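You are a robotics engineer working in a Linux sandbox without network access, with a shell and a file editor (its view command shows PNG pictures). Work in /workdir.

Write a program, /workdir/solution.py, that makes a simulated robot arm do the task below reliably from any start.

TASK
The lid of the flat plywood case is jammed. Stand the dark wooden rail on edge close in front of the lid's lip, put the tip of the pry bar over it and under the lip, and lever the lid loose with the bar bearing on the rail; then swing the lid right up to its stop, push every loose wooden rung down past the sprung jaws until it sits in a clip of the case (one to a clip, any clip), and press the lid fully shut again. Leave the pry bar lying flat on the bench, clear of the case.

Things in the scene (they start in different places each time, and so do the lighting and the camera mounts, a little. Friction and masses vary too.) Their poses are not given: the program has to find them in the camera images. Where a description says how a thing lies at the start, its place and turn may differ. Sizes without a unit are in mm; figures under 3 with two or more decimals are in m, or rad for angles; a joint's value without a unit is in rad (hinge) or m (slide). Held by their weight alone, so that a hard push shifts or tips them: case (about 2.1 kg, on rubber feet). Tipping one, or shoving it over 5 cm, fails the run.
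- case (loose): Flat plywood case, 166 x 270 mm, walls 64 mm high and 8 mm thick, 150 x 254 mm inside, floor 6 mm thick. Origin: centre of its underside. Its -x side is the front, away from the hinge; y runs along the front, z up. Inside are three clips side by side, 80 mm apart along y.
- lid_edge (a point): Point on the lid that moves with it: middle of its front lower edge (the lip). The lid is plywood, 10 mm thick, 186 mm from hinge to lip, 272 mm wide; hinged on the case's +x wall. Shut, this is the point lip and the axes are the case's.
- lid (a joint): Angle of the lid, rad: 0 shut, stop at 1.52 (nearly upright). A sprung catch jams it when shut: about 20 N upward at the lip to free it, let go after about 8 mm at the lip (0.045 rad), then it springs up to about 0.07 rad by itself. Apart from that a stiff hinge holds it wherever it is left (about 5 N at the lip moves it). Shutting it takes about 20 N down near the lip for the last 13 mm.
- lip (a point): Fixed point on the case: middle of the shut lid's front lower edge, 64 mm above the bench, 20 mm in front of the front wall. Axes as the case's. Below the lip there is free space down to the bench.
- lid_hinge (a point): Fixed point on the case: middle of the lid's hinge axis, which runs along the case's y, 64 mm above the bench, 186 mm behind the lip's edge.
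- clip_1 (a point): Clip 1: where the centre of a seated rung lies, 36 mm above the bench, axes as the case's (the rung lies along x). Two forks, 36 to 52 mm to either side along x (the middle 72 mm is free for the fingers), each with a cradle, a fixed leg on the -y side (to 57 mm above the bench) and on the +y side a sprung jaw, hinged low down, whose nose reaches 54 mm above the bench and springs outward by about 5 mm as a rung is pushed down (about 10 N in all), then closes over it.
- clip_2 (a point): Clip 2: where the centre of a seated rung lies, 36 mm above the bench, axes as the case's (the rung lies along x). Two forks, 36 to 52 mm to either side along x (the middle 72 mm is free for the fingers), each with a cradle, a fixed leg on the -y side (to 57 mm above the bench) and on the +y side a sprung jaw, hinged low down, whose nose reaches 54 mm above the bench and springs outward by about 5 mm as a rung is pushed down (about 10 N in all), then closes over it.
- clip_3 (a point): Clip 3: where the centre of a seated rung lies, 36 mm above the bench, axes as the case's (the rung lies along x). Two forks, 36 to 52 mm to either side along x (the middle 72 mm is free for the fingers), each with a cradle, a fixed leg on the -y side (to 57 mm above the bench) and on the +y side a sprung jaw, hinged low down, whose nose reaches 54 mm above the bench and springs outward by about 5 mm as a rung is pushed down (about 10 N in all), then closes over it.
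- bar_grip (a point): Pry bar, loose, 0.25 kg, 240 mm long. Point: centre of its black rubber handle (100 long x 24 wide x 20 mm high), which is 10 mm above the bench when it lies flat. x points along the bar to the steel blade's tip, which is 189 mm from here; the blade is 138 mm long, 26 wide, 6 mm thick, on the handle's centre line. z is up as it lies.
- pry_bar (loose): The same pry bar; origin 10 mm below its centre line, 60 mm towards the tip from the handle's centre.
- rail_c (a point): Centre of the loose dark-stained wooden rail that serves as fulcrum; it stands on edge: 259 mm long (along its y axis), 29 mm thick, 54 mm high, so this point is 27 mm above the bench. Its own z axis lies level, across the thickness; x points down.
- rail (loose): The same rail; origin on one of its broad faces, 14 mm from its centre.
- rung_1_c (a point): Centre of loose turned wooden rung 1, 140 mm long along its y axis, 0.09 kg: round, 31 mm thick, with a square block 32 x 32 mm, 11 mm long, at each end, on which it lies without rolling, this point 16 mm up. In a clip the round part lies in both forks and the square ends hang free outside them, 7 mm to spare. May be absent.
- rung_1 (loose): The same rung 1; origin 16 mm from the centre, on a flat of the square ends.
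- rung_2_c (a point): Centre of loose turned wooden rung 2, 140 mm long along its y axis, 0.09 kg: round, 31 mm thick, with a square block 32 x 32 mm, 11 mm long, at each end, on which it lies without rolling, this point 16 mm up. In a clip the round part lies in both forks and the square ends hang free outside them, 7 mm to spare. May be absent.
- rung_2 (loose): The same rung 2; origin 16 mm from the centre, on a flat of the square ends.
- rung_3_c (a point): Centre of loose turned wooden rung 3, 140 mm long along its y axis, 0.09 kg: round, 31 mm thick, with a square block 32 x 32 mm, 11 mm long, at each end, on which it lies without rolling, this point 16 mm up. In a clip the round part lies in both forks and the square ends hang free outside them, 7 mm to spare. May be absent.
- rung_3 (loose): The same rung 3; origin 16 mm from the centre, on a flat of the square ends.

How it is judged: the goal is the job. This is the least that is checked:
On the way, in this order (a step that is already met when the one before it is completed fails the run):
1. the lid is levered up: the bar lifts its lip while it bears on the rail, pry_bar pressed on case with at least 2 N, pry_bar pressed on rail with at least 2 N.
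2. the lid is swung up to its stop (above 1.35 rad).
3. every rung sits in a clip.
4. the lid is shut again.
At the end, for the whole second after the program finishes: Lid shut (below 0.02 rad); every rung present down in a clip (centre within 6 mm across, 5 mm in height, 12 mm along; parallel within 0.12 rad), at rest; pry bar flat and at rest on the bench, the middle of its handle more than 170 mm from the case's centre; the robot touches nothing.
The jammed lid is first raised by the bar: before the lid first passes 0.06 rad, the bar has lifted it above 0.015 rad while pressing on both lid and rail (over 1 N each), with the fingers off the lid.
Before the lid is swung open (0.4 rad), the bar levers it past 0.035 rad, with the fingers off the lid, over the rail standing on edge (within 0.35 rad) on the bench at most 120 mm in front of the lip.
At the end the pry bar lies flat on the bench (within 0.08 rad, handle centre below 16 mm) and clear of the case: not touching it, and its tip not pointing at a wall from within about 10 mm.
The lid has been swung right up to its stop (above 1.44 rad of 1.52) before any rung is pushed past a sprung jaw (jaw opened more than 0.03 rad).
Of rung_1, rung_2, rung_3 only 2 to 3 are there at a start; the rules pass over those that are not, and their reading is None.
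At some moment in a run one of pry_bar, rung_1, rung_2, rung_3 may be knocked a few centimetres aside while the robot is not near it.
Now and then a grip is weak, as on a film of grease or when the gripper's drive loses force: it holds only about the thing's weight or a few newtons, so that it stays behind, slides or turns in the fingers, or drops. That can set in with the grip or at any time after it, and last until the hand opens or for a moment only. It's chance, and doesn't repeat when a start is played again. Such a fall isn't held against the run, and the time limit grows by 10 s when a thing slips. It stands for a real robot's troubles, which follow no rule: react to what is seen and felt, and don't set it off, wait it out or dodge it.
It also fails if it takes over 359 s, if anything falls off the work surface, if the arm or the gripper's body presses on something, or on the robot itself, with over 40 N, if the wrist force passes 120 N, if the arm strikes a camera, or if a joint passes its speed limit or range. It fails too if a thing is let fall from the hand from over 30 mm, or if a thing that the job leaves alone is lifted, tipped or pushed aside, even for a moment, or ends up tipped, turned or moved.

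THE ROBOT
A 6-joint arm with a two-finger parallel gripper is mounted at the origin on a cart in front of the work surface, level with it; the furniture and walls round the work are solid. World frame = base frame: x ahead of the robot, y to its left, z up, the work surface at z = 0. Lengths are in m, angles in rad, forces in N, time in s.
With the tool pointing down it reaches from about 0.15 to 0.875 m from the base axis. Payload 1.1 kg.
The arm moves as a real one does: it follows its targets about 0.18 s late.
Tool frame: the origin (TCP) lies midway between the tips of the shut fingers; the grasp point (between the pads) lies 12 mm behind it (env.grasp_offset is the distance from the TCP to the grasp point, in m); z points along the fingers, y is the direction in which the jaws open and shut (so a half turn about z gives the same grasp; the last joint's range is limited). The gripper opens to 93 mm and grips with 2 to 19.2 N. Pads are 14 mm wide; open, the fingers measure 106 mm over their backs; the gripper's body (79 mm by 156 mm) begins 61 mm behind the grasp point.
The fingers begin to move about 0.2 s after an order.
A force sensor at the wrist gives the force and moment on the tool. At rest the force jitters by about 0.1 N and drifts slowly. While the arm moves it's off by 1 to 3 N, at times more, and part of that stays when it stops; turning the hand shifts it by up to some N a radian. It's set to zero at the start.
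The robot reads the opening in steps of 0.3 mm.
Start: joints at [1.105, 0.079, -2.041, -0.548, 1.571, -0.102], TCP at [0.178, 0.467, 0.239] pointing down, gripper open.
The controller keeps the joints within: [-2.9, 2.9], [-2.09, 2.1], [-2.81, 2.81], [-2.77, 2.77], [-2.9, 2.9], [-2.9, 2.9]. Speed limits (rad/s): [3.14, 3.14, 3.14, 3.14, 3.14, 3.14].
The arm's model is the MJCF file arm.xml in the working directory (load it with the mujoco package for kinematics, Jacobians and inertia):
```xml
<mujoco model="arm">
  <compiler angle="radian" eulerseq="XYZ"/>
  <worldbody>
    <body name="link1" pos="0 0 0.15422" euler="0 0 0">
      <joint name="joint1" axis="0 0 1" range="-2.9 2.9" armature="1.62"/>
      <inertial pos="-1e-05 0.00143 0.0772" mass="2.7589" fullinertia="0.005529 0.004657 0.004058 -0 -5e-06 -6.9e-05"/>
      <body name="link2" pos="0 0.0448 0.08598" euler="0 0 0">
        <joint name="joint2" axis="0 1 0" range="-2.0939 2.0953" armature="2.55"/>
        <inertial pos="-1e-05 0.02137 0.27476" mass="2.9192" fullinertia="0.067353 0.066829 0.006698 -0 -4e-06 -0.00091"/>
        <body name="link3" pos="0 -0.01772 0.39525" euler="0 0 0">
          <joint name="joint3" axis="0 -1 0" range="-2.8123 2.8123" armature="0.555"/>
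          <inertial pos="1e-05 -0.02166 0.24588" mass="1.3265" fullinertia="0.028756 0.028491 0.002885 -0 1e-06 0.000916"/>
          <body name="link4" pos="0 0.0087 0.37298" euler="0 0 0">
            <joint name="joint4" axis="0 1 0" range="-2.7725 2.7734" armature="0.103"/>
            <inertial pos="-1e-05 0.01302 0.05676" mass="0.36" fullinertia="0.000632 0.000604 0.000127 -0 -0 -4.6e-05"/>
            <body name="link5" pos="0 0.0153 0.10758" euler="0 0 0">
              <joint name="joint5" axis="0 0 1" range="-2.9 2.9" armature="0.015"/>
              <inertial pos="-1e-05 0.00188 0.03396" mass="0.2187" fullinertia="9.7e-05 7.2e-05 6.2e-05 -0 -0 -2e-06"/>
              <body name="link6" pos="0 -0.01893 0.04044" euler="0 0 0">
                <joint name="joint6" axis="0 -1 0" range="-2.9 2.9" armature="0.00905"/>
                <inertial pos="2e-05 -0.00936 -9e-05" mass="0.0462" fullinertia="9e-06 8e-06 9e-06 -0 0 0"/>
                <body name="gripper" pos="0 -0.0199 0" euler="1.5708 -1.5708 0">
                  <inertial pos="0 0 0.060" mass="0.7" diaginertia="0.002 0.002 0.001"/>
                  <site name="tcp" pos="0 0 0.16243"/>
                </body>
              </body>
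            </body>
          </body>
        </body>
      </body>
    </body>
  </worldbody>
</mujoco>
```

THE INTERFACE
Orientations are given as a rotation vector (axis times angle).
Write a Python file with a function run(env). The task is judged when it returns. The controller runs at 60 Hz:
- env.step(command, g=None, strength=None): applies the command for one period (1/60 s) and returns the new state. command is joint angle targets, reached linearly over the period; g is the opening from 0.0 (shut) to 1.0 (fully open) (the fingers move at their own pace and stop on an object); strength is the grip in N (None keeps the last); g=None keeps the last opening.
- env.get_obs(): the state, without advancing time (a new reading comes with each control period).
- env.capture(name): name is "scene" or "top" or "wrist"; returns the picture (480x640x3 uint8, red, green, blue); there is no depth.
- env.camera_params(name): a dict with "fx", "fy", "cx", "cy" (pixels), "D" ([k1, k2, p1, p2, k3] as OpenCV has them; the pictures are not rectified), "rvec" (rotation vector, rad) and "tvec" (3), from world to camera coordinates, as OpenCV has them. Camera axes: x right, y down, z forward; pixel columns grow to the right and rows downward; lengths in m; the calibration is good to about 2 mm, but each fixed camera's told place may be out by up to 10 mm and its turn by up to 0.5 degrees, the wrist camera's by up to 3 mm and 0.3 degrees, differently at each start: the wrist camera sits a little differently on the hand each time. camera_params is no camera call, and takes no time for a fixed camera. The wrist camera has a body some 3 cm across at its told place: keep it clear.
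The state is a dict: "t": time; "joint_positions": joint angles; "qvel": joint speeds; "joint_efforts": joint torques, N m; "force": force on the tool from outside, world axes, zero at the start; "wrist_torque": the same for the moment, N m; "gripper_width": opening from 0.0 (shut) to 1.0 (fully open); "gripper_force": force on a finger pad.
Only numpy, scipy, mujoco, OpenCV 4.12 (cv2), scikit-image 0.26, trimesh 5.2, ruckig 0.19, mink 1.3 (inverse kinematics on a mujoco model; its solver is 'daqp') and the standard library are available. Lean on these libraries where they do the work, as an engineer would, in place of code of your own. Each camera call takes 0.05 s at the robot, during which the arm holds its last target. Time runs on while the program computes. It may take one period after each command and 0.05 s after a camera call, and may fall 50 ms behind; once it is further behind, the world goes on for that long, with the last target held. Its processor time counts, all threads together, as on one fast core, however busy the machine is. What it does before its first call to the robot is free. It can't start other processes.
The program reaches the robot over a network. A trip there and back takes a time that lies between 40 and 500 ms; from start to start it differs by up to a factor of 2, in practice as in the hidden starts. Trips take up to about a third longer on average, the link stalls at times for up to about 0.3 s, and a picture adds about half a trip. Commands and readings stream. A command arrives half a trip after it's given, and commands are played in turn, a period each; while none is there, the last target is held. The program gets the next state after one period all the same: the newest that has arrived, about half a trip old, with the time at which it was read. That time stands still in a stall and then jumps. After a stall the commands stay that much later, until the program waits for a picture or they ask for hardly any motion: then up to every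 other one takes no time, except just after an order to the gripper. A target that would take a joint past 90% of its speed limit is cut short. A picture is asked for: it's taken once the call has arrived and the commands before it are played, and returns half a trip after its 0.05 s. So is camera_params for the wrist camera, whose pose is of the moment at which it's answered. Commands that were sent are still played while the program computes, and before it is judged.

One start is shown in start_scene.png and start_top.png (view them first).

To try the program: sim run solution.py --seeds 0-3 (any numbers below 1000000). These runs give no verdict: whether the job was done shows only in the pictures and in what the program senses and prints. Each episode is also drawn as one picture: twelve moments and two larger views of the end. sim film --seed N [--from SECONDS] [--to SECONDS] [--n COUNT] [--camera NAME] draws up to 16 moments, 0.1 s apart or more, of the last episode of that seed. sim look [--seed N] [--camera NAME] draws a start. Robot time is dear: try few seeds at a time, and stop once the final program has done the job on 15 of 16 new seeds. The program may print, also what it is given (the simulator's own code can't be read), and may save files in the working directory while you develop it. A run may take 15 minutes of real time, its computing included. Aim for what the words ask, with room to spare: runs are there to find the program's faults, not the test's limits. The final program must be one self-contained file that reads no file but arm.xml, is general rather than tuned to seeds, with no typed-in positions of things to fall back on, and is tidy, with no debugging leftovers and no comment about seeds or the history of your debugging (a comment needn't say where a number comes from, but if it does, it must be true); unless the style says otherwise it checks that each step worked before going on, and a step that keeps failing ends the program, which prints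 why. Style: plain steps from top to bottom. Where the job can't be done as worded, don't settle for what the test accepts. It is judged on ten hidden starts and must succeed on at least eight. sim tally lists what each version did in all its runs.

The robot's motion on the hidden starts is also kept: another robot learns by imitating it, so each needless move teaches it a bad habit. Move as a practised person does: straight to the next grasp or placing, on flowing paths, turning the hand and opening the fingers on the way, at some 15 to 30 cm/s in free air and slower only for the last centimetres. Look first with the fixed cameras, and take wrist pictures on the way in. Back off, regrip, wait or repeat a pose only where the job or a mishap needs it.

View /workdir/start_scene.png

View /workdir/start_top.png

```bash
cd /workdir; ls -la; cat arm.xml; sim --help; sim run --help; sim film --help; sim look --help; nproc; python -V
```

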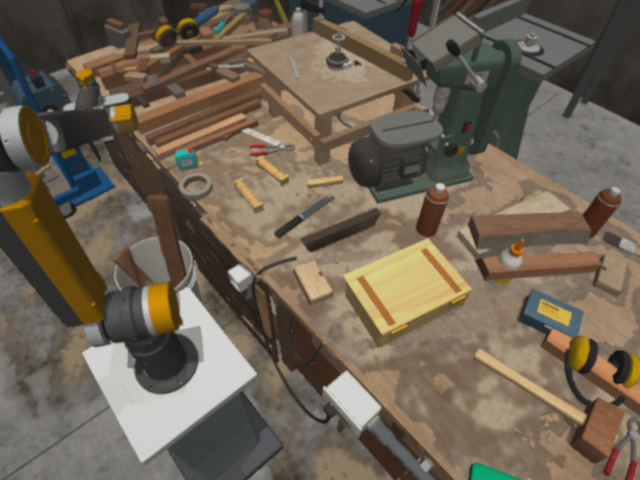

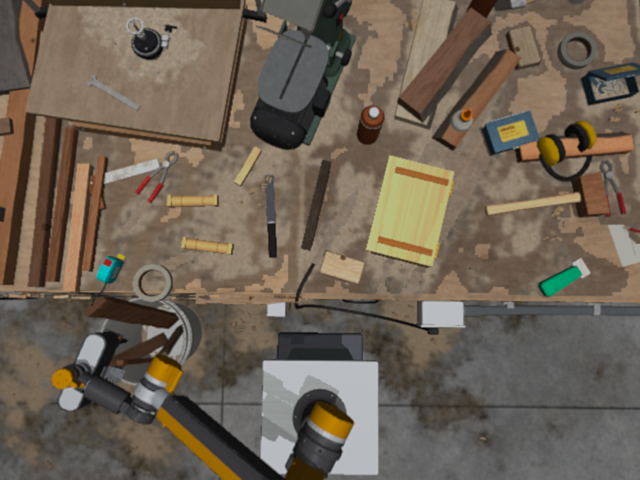

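```text
total 868
drwxr-xr-x  3 agent agent   4096 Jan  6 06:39 .
drwxr-xr-x 23 root  root    4096 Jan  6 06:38 ..
-rw-r--r--  1 agent agent   2072 Jan  1  1970 arm.xml
drwxr-xr-x  2 agent agent   4096 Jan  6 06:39 pics
-rw-r--r--  1 agent agent 461174 Jan  1  1970 start_scene.png
-rw-r--r--  1 agent agent 409125 Jan  1  1970 start_top.png
<mujoco model="arm">
  <compiler angle="radian" eulerseq="XYZ"/>
  <worldbody>
    <body name="link1" pos="0 0 0.15422" euler="0 0 0">
      <joint name="joint1" axis="0 0 1" range="-2.9 2.9" armature="1.62"/>
      <inertial pos="-1e-05 0.00143 0.0772" mass="2.7589" fullinertia="0.005529 0.004657 0.004058 -0 -5e-06 -6.9e-05"/>
      <body name="link2" pos="0 0.0448 0.08598" euler="0 0 0">
        <joint name="joint2" axis="0 1 0" range="-2.0939 2.0953" armature="2.55"/>
        <inertial pos="-1e-05 0.02137 0.27476" mass="2.9192" fullinertia="0.067353 0.066829 0.006698 -0 -4e-06 -0.00091"/>
        <body name="link3" pos="0 -0.01772 0.39525" euler="0 0 0">
          <joint name="joint3" axis="0 -1 0" range="-2.8123 2.8123" armature="0.555"/>
          <inertial pos="1e-05 -0.02166 0.24588" mass="1.3265" fullinertia="0.028756 0.028491 0.002885 -0 1e-06 0.000916"/>
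          <body name="link4" pos="0 0.0087 0.37298" euler="0 0 0">
            <joint name="joint4" axis="0 1 0" range="-2.7725 2.7734" armature="0.103"/>
            <inertial pos="-1e-05 0.01302 0.05676" mass="0.36" fullinertia="0.000632 0.000604 0.000127 -0 -0 -4.6e-05"/>
            <body name="link5" pos="0 0.0153 0.10758" euler="0 0 0">
              <joint name="joint5" axis="0 0 1" range="-2.9 2.9" armature="0.015"/>
              <inertial pos="-1e-05 0.00188 0.03396" mass="0.2187" fullinertia="9.7e-05 7.2e-05 6.2e-05 -0 -0 -2e-06"/>
              <body name="link6" pos="0 -0.01893 0.04044" euler="0 0 0">
                <joint name="joint6" axis="0 -1 0" range="-2.9 2.9" armature="0.00905"/>
                <inertial pos="2e-05 -0.00936 -9e-05" mass="0.0462" fullinertia="9e-06 8e-06 9e-06 -0 0 0"/>
                <body name="gripper" pos="0 -0.0199 0" euler="1.5708 -1.5708 0">
                  <inertial pos="0 0 0.060" mass="0.7" diaginertia="0.002 0.002 0.001"/>
                  <site name="tcp" pos="0 0 0.16243"/>
                </body>
              </body>
            </body>
          </body>
        </body>
      </body>
    </body>
  </worldbody>
</mujoco>usage: sim [-h] {run,look,film,tally} ...

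positional arguments:
  {run,look,film,tally}

options:
  -h, --help            show this help message and exit
usage: sim run [-h] [--seeds SEEDS] [--film] program

positional arguments:
  program

options:
  -h, --help     show this help message and exit
  --seeds SEEDS
  --film
usage: sim film [-h] [--seed SEED] [--from START] [--to STOP] [--n N]
                [--camera CAMERA]

options:
  -h, --help       show this help message and exit
  --seed SEED
  --from START
  --to STOP
  --n N
  --camera CAMERA
usage: sim look [-h] [--seed SEED] [--camera CAMERA]

options:
  -h, --help       show this help message and exit
  --seed SEED
  --camera CAMERA
4
Python 3.13.15
```

```bash
cd /workdir; for s in 0 1 2 3; do sim look --seed $s; done; sim look --seed 0 --camera top;  sim look --seed 0 --camera wrist; ls -la pics; sim tally
```

```text
picture: /workdir/pics/look_1.png
picture: /workdir/pics/look_2.png
picture: /workdir/pics/look_3.png
picture: /workdir/pics/look_4.png
picture: /workdir/pics/look_5.png
picture: /workdir/pics/look_6.png
total 2652
drwxr-xr-x 2 agent agent   4096 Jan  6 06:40 .
drwxr-xr-x 3 agent agent   4096 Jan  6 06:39 ..
-rw-r--r-- 1 agent agent 450217 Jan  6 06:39 look_1.png
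-rw-r--r-- 1 agent agent 457528 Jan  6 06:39 look_2.png
-rw-r--r-- 1 agent agent 467514 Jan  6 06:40 look_3.png
-rw-r--r-- 1 agent agent 461413 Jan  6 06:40 look_4.png
-rw-r--r-- 1 agent agent 412466 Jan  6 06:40 look_5.png
-rw-r--r-- 1 agent agent 450100 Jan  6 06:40 look_6.png
no runs yet
```

```bash
cd /workdir; for s in 1 2 3 4 5 6 7 8; do sim look --seed $s --camera top; done; python -c "
import cv2,numpy as np
ims=[cv2.imread(f'pics/look_{i}.png') for i in [5,7,8,9,10,11,12,13,14]]
cv2.imwrite('m.png',np.vstack([np.hstack(ims[i*3:i*3+3]) for i in range(3)]))
ims=[cv2.imread(f'pics/look_{i}.png') for i in [1,2,3,4,6,6]]
cv2.imwrite('m2.png',np.vstack([np.hstack(ims[i*3:i*3+3]) for i in range(2)]))
"
```

View /workdir/m.png

View /workdir/m2.png

```text
picture: /workdir/pics/look_7.png
picture: /workdir/pics/look_8.png
picture: /workdir/pics/look_9.png
picture: /workdir/pics/look_10.png
picture: /workdir/pics/look_11.png
picture: /workdir/pics/look_12.png
picture: /workdir/pics/look_13.png
picture: /workdir/pics/look_14.png
```

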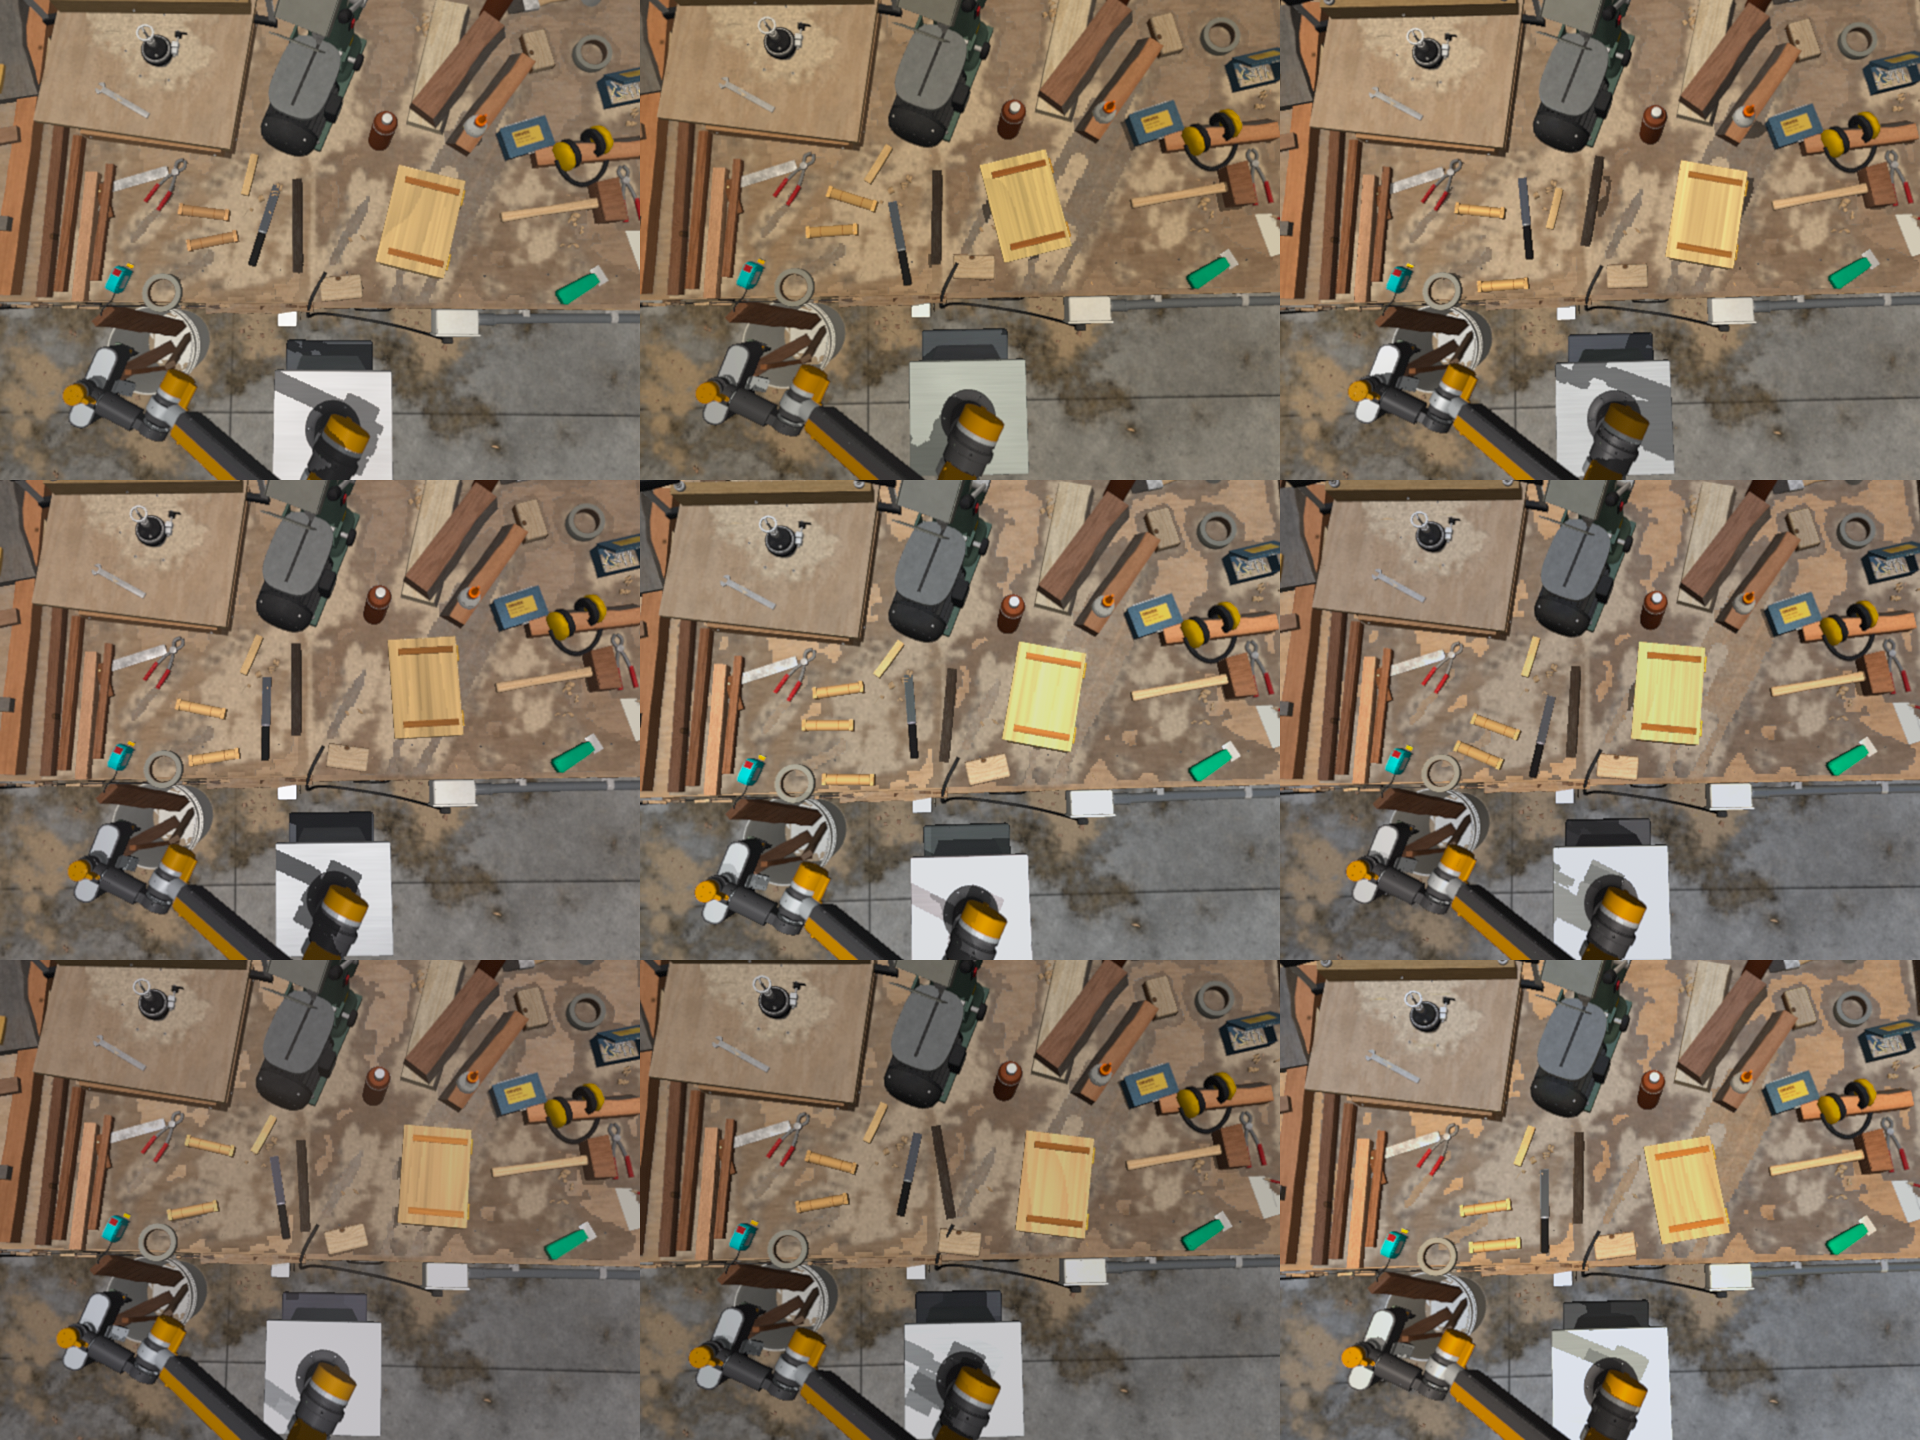

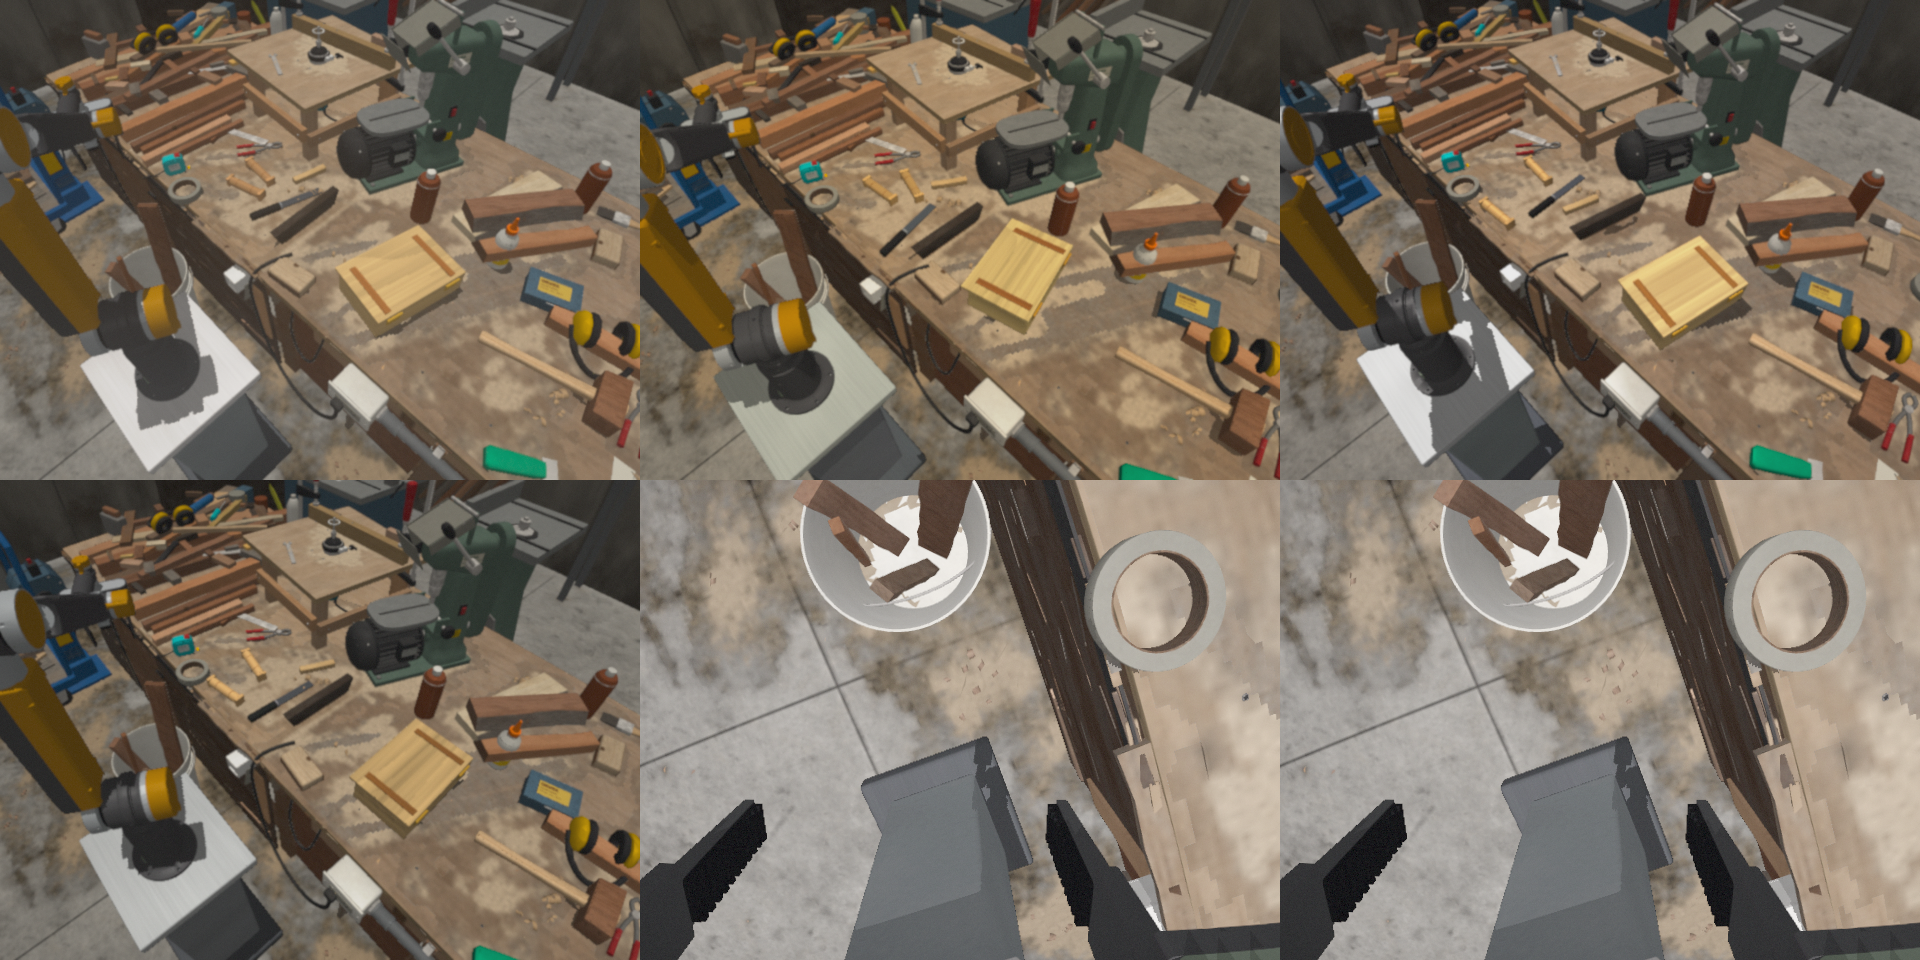

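```bash
cd /workdir; mkdir -p data dev; cat > dev/p0.py <<'E'
import numpy as np, cv2, pickle, time, os
def run(env):
    o=env.get_obs(); print(o)
    d={}
    for n in ['top','scene','wrist']:
        d[n]=(env.capture(n),env.camera_params(n)); print(n,d[n][1],env.get_obs()['t'])
    d['obs']=o
    print([a for a in dir(env) if not a.startswith('_')], os.getcwd())
    pickle.dump(d,open('data/p0_%d.pkl'%(int(time.time()*1000)%10**8),'wb'))
E
time sim run dev/p0.py --seeds 0-1; ls data pics
```

```text
seed 0: ran (2.31 s)
  peaks (forces smoothed over 0.04 s; joint_speed as a share of its limit): {'wrist_N': 0.01, 'joint_speed': 0.0}
  printed:
    {'t': 0.0, 'joint_positions': array([ 1.10469893,  0.07925318, -2.04053668, -0.54761959,  1.57080249,
           -0.102303  ]), 'qvel': array([ 5.57351503e-04, -8.75268040e-05,  1.50920298e-04, -1.09913940e-04,
           -4.17128646e-04,  7.37459942e-04]), 'joint_efforts': array([ 7.72692154e-03, -9.89563185e+00,  9.53530170e+00, -1.67099282e+00,
           -4.05883114e-03,  4.09113798e-03]), 'force': array([0., 0., 0.]), 'wrist_torque': array([-3.71193880e-05, -5.22281648e-04,  3.15933600e-04]), 'gripper_force': 0.0, 'gripper_width': 0.9988079896907216}
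    top {'fx': 490.0760846120705, 'fy': 490.0760846120705, 'cx': 323.4836840862304, 'cy': 235.3866149000111, 'D': array([0.01437792, 0.        , 0.        , 0.        , 0.        ]), 'rvec': array([ 2.15999515, -2.16020453,  0.13181115]), 'tvec': array([0.02775964, 0.52329556, 1.32212306])} 0.2083
    scene {'fx': 412.94160443317634, 'fy': 412.94160443317634, 'cx': 316.72364736634046, 'cy': 236.0737483397908, 'D': array([-0.05749413,  0.        ,  0.        ,  0.        ,  0.        ]), 'rvec': array([ 2.27764641, -0.95696055,  0.31423174]), 'tvec': array([-0.34465629,  0.31395698,  0.95885254])} 0.5
    wrist {'fx': 477.0627159080965, 'fy': 477.0627159080965, 'cx': 318.621697086292, 'cy': 243.91830717781593, 'D': array([-0.10809119,  0.        ,  0.        ,  0.        ,  0.        ]), 'rvec': array([-2.82217205,  0.51850854,  0.07454653]), 'tvec': array([-0.01852662,  0.44496012,  0.52165574])} 0.9333
    ['IKError', 'camera_params', 'capture', 'get_obs', 'grasp_offset', 'step'] /workdir
seed 1: ran (2.21 s)
  peaks (forces smoothed over 0.04 s; joint_speed as a share of its limit): {'wrist_N': 0.01, 'joint_speed': 0.0}
  printed:
    {'t': 0.0, 'joint_positions': array([ 1.10470023,  0.07925437, -2.04053848, -0.54762088,  1.57080285,
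           -0.10229957]), 'qvel': array([5.48546897e-05, 2.66698404e-04, 2.58094206e-04, 1.62269412e-04,
           9.81163133e-04, 1.37149552e-03]), 'joint_efforts': array([ 9.94280673e-03, -9.90903129e+00,  9.54035912e+00, -1.66947532e+00,
            7.23282660e-03,  9.51945066e-03]), 'force': array([0., 0., 0.]), 'wrist_torque': array([0.00605354, 0.00403546, 0.00228104]), 'gripper_force': 0.0, 'gripper_width': 0.9988079896907216}
    top {'fx': 490.0760846120705, 'fy': 490.0760846120705, 'cx': 323.4836840862304, 'cy': 235.3866149000111, 'D': array([0.01437792, 0.        , 0.        , 0.        , 0.        ]), 'rvec': array([ 2.15286305, -2.19413207,  0.10779673]), 'tvec': array([0.02457772, 0.48481977, 1.32732215])} 0.1917
    scene {'fx': 412.94160443317634, 'fy': 412.94160443317634, 'cx': 316.72364736634046, 'cy': 236.0737483397908, 'D': array([-0.05749413,  0.        ,  0.        ,  0.        ,  0.        ]), 'rvec': array([ 2.2793591 , -0.93244977,  0.34040143]), 'tvec': array([-0.36035445,  0.336833  ,  0.93342706])} 0.45
    wrist {'fx': 477.0627159080965, 'fy': 477.0627159080965, 'cx': 318.621697086292, 'cy': 243.91830717781593, 'D': array([-0.10809119,  0.        ,  0.        ,  0.        ,  0.        ]), 'rvec': array([-2.82217217,  0.51850886,  0.0745463 ]), 'tvec': array([-0.01852699,  0.44496041,  0.52165493])} 0.8417
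    ['IKError', 'camera_params', 'capture', 'get_obs', 'grasp_offset', 'step'] /workdir
2 run
data:
p0_17813674.pkl
p0_17816084.pkl

pics:
look_1.png
look_10.png
look_11.png
look_12.png
look_13.png
look_14.png
look_2.png
look_3.png
look_4.png
look_5.png
look_6.png
look_7.png
look_8.png
look_9.png

real	0m24.085s
user	0m0.056s
sys	0m0.022s
```

```bash
cd /workdir; cat > dev/a0.py <<'E'
import numpy as np, cv2, pickle, glob, mujoco
from scipy.spatial.transform import Rotation as Rot
np.set_printoptions(precision=4,suppress=True)
m=mujoco.MjModel.from_xml_path('arm.xml'); dd=mujoco.MjData(m)
outs=[]
for f in sorted(glob.glob('data/p0_*')):
    d=pickle.load(open(f,'rb'))
    dd.qpos[:]=d['obs']['joint_positions']; mujoco.mj_kinematics(m,dd)
    p=dd.site_xpos[0].copy(); R=dd.site_xmat[0].reshape(3,3).copy()
    print(p,R)
    for n in ['top','scene','wrist']:
        c=d[n][1]; Rc=Rot.from_rotvec(c['rvec']).as_matrix(); pc=-Rc.T@c['tvec']
        print(n,pc,Rc[2])
    print('cam in tool',R.T@(pc-p),'\n',R.T@Rc.T)
    im,c=d['top']
    xs=np.arange(0.95,0.15,-0.001); ys=np.arange(0.7,-0.6,-0.001)
    X,Y=np.meshgrid(xs,ys,indexing='ij'); P=np.stack([X,Y,0*X+0.02],-1).reshape(-1,3)
    K=np.array([[c['fx'],0,c['cx']],[0,c['fy'],c['cy']],[0,0,1]])
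    uv=cv2.projectPoints(P,c['rvec'],c['tvec'],K,c['D'])[0].reshape(*X.shape,2).astype(np.float32)
    o=cv2.remap(im,uv[...,0],uv[...,1],cv2.INTER_CUBIC)[...,::-1].copy()
    for x in np.arange(.2,.95,.1):
        cv2.putText(o,'%.1f'%x,(0,int((.95-x)*1000)),0,.5,(0,255,255)); 
        for y in np.arange(-.5,.7,.1): cv2.circle(o,(int((.7-y)*1000),int((.95-x)*1000)),2,(255,255,0),-1)
    for y in np.arange(-.5,.7,.1): cv2.putText(o,'%.1f'%y,(int((.7-y)*1000),15),0,.5,(0,255,255))
    outs.append(o)
cv2.imwrite('m.png',np.vstack(outs))
E
python dev/a0.py
```

View /workdir/m.png

```text
[0.1778 0.4671 0.2381] [[ 0.3558  0.9346 -0.0006]
 [ 0.9346 -0.3558 -0.0012]
 [-0.0014 -0.0002 -1.    ]]
top [0.3557 0.0207 1.3677] [ 0.0959 -0.0039 -0.9954]
scene [ 0.0134 -0.5058  0.9266] [ 0.4537  0.4668 -0.7592]
wrist [0.2208 0.5262 0.3806] [-0.0985 -0.2542 -0.9621]
cam in tool [ 0.0703  0.0191 -0.1425] 
 [[ 0.0002 -0.9625 -0.2713]
 [ 1.      0.0006 -0.0015]
 [ 0.0016 -0.2713  0.9625]]
[0.1778 0.4671 0.2381] [[ 0.3558  0.9346 -0.0006]
 [ 0.9346 -0.3558 -0.0012]
 [-0.0014 -0.0002 -1.    ]]
top [0.3609 0.0299 1.3753] [ 0.12   -0.0016 -0.9928]
scene [-0.0045 -0.5254  0.9277] [ 0.4401  0.4673 -0.7668]
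wrist [0.2208 0.5262 0.3806] [-0.0985 -0.2542 -0.9621]
cam in tool [ 0.0703  0.0191 -0.1425] 
 [[ 0.0002 -0.9625 -0.2713]
 [ 1.      0.0006 -0.0015]
 [ 0.0016 -0.2713  0.9625]]
```

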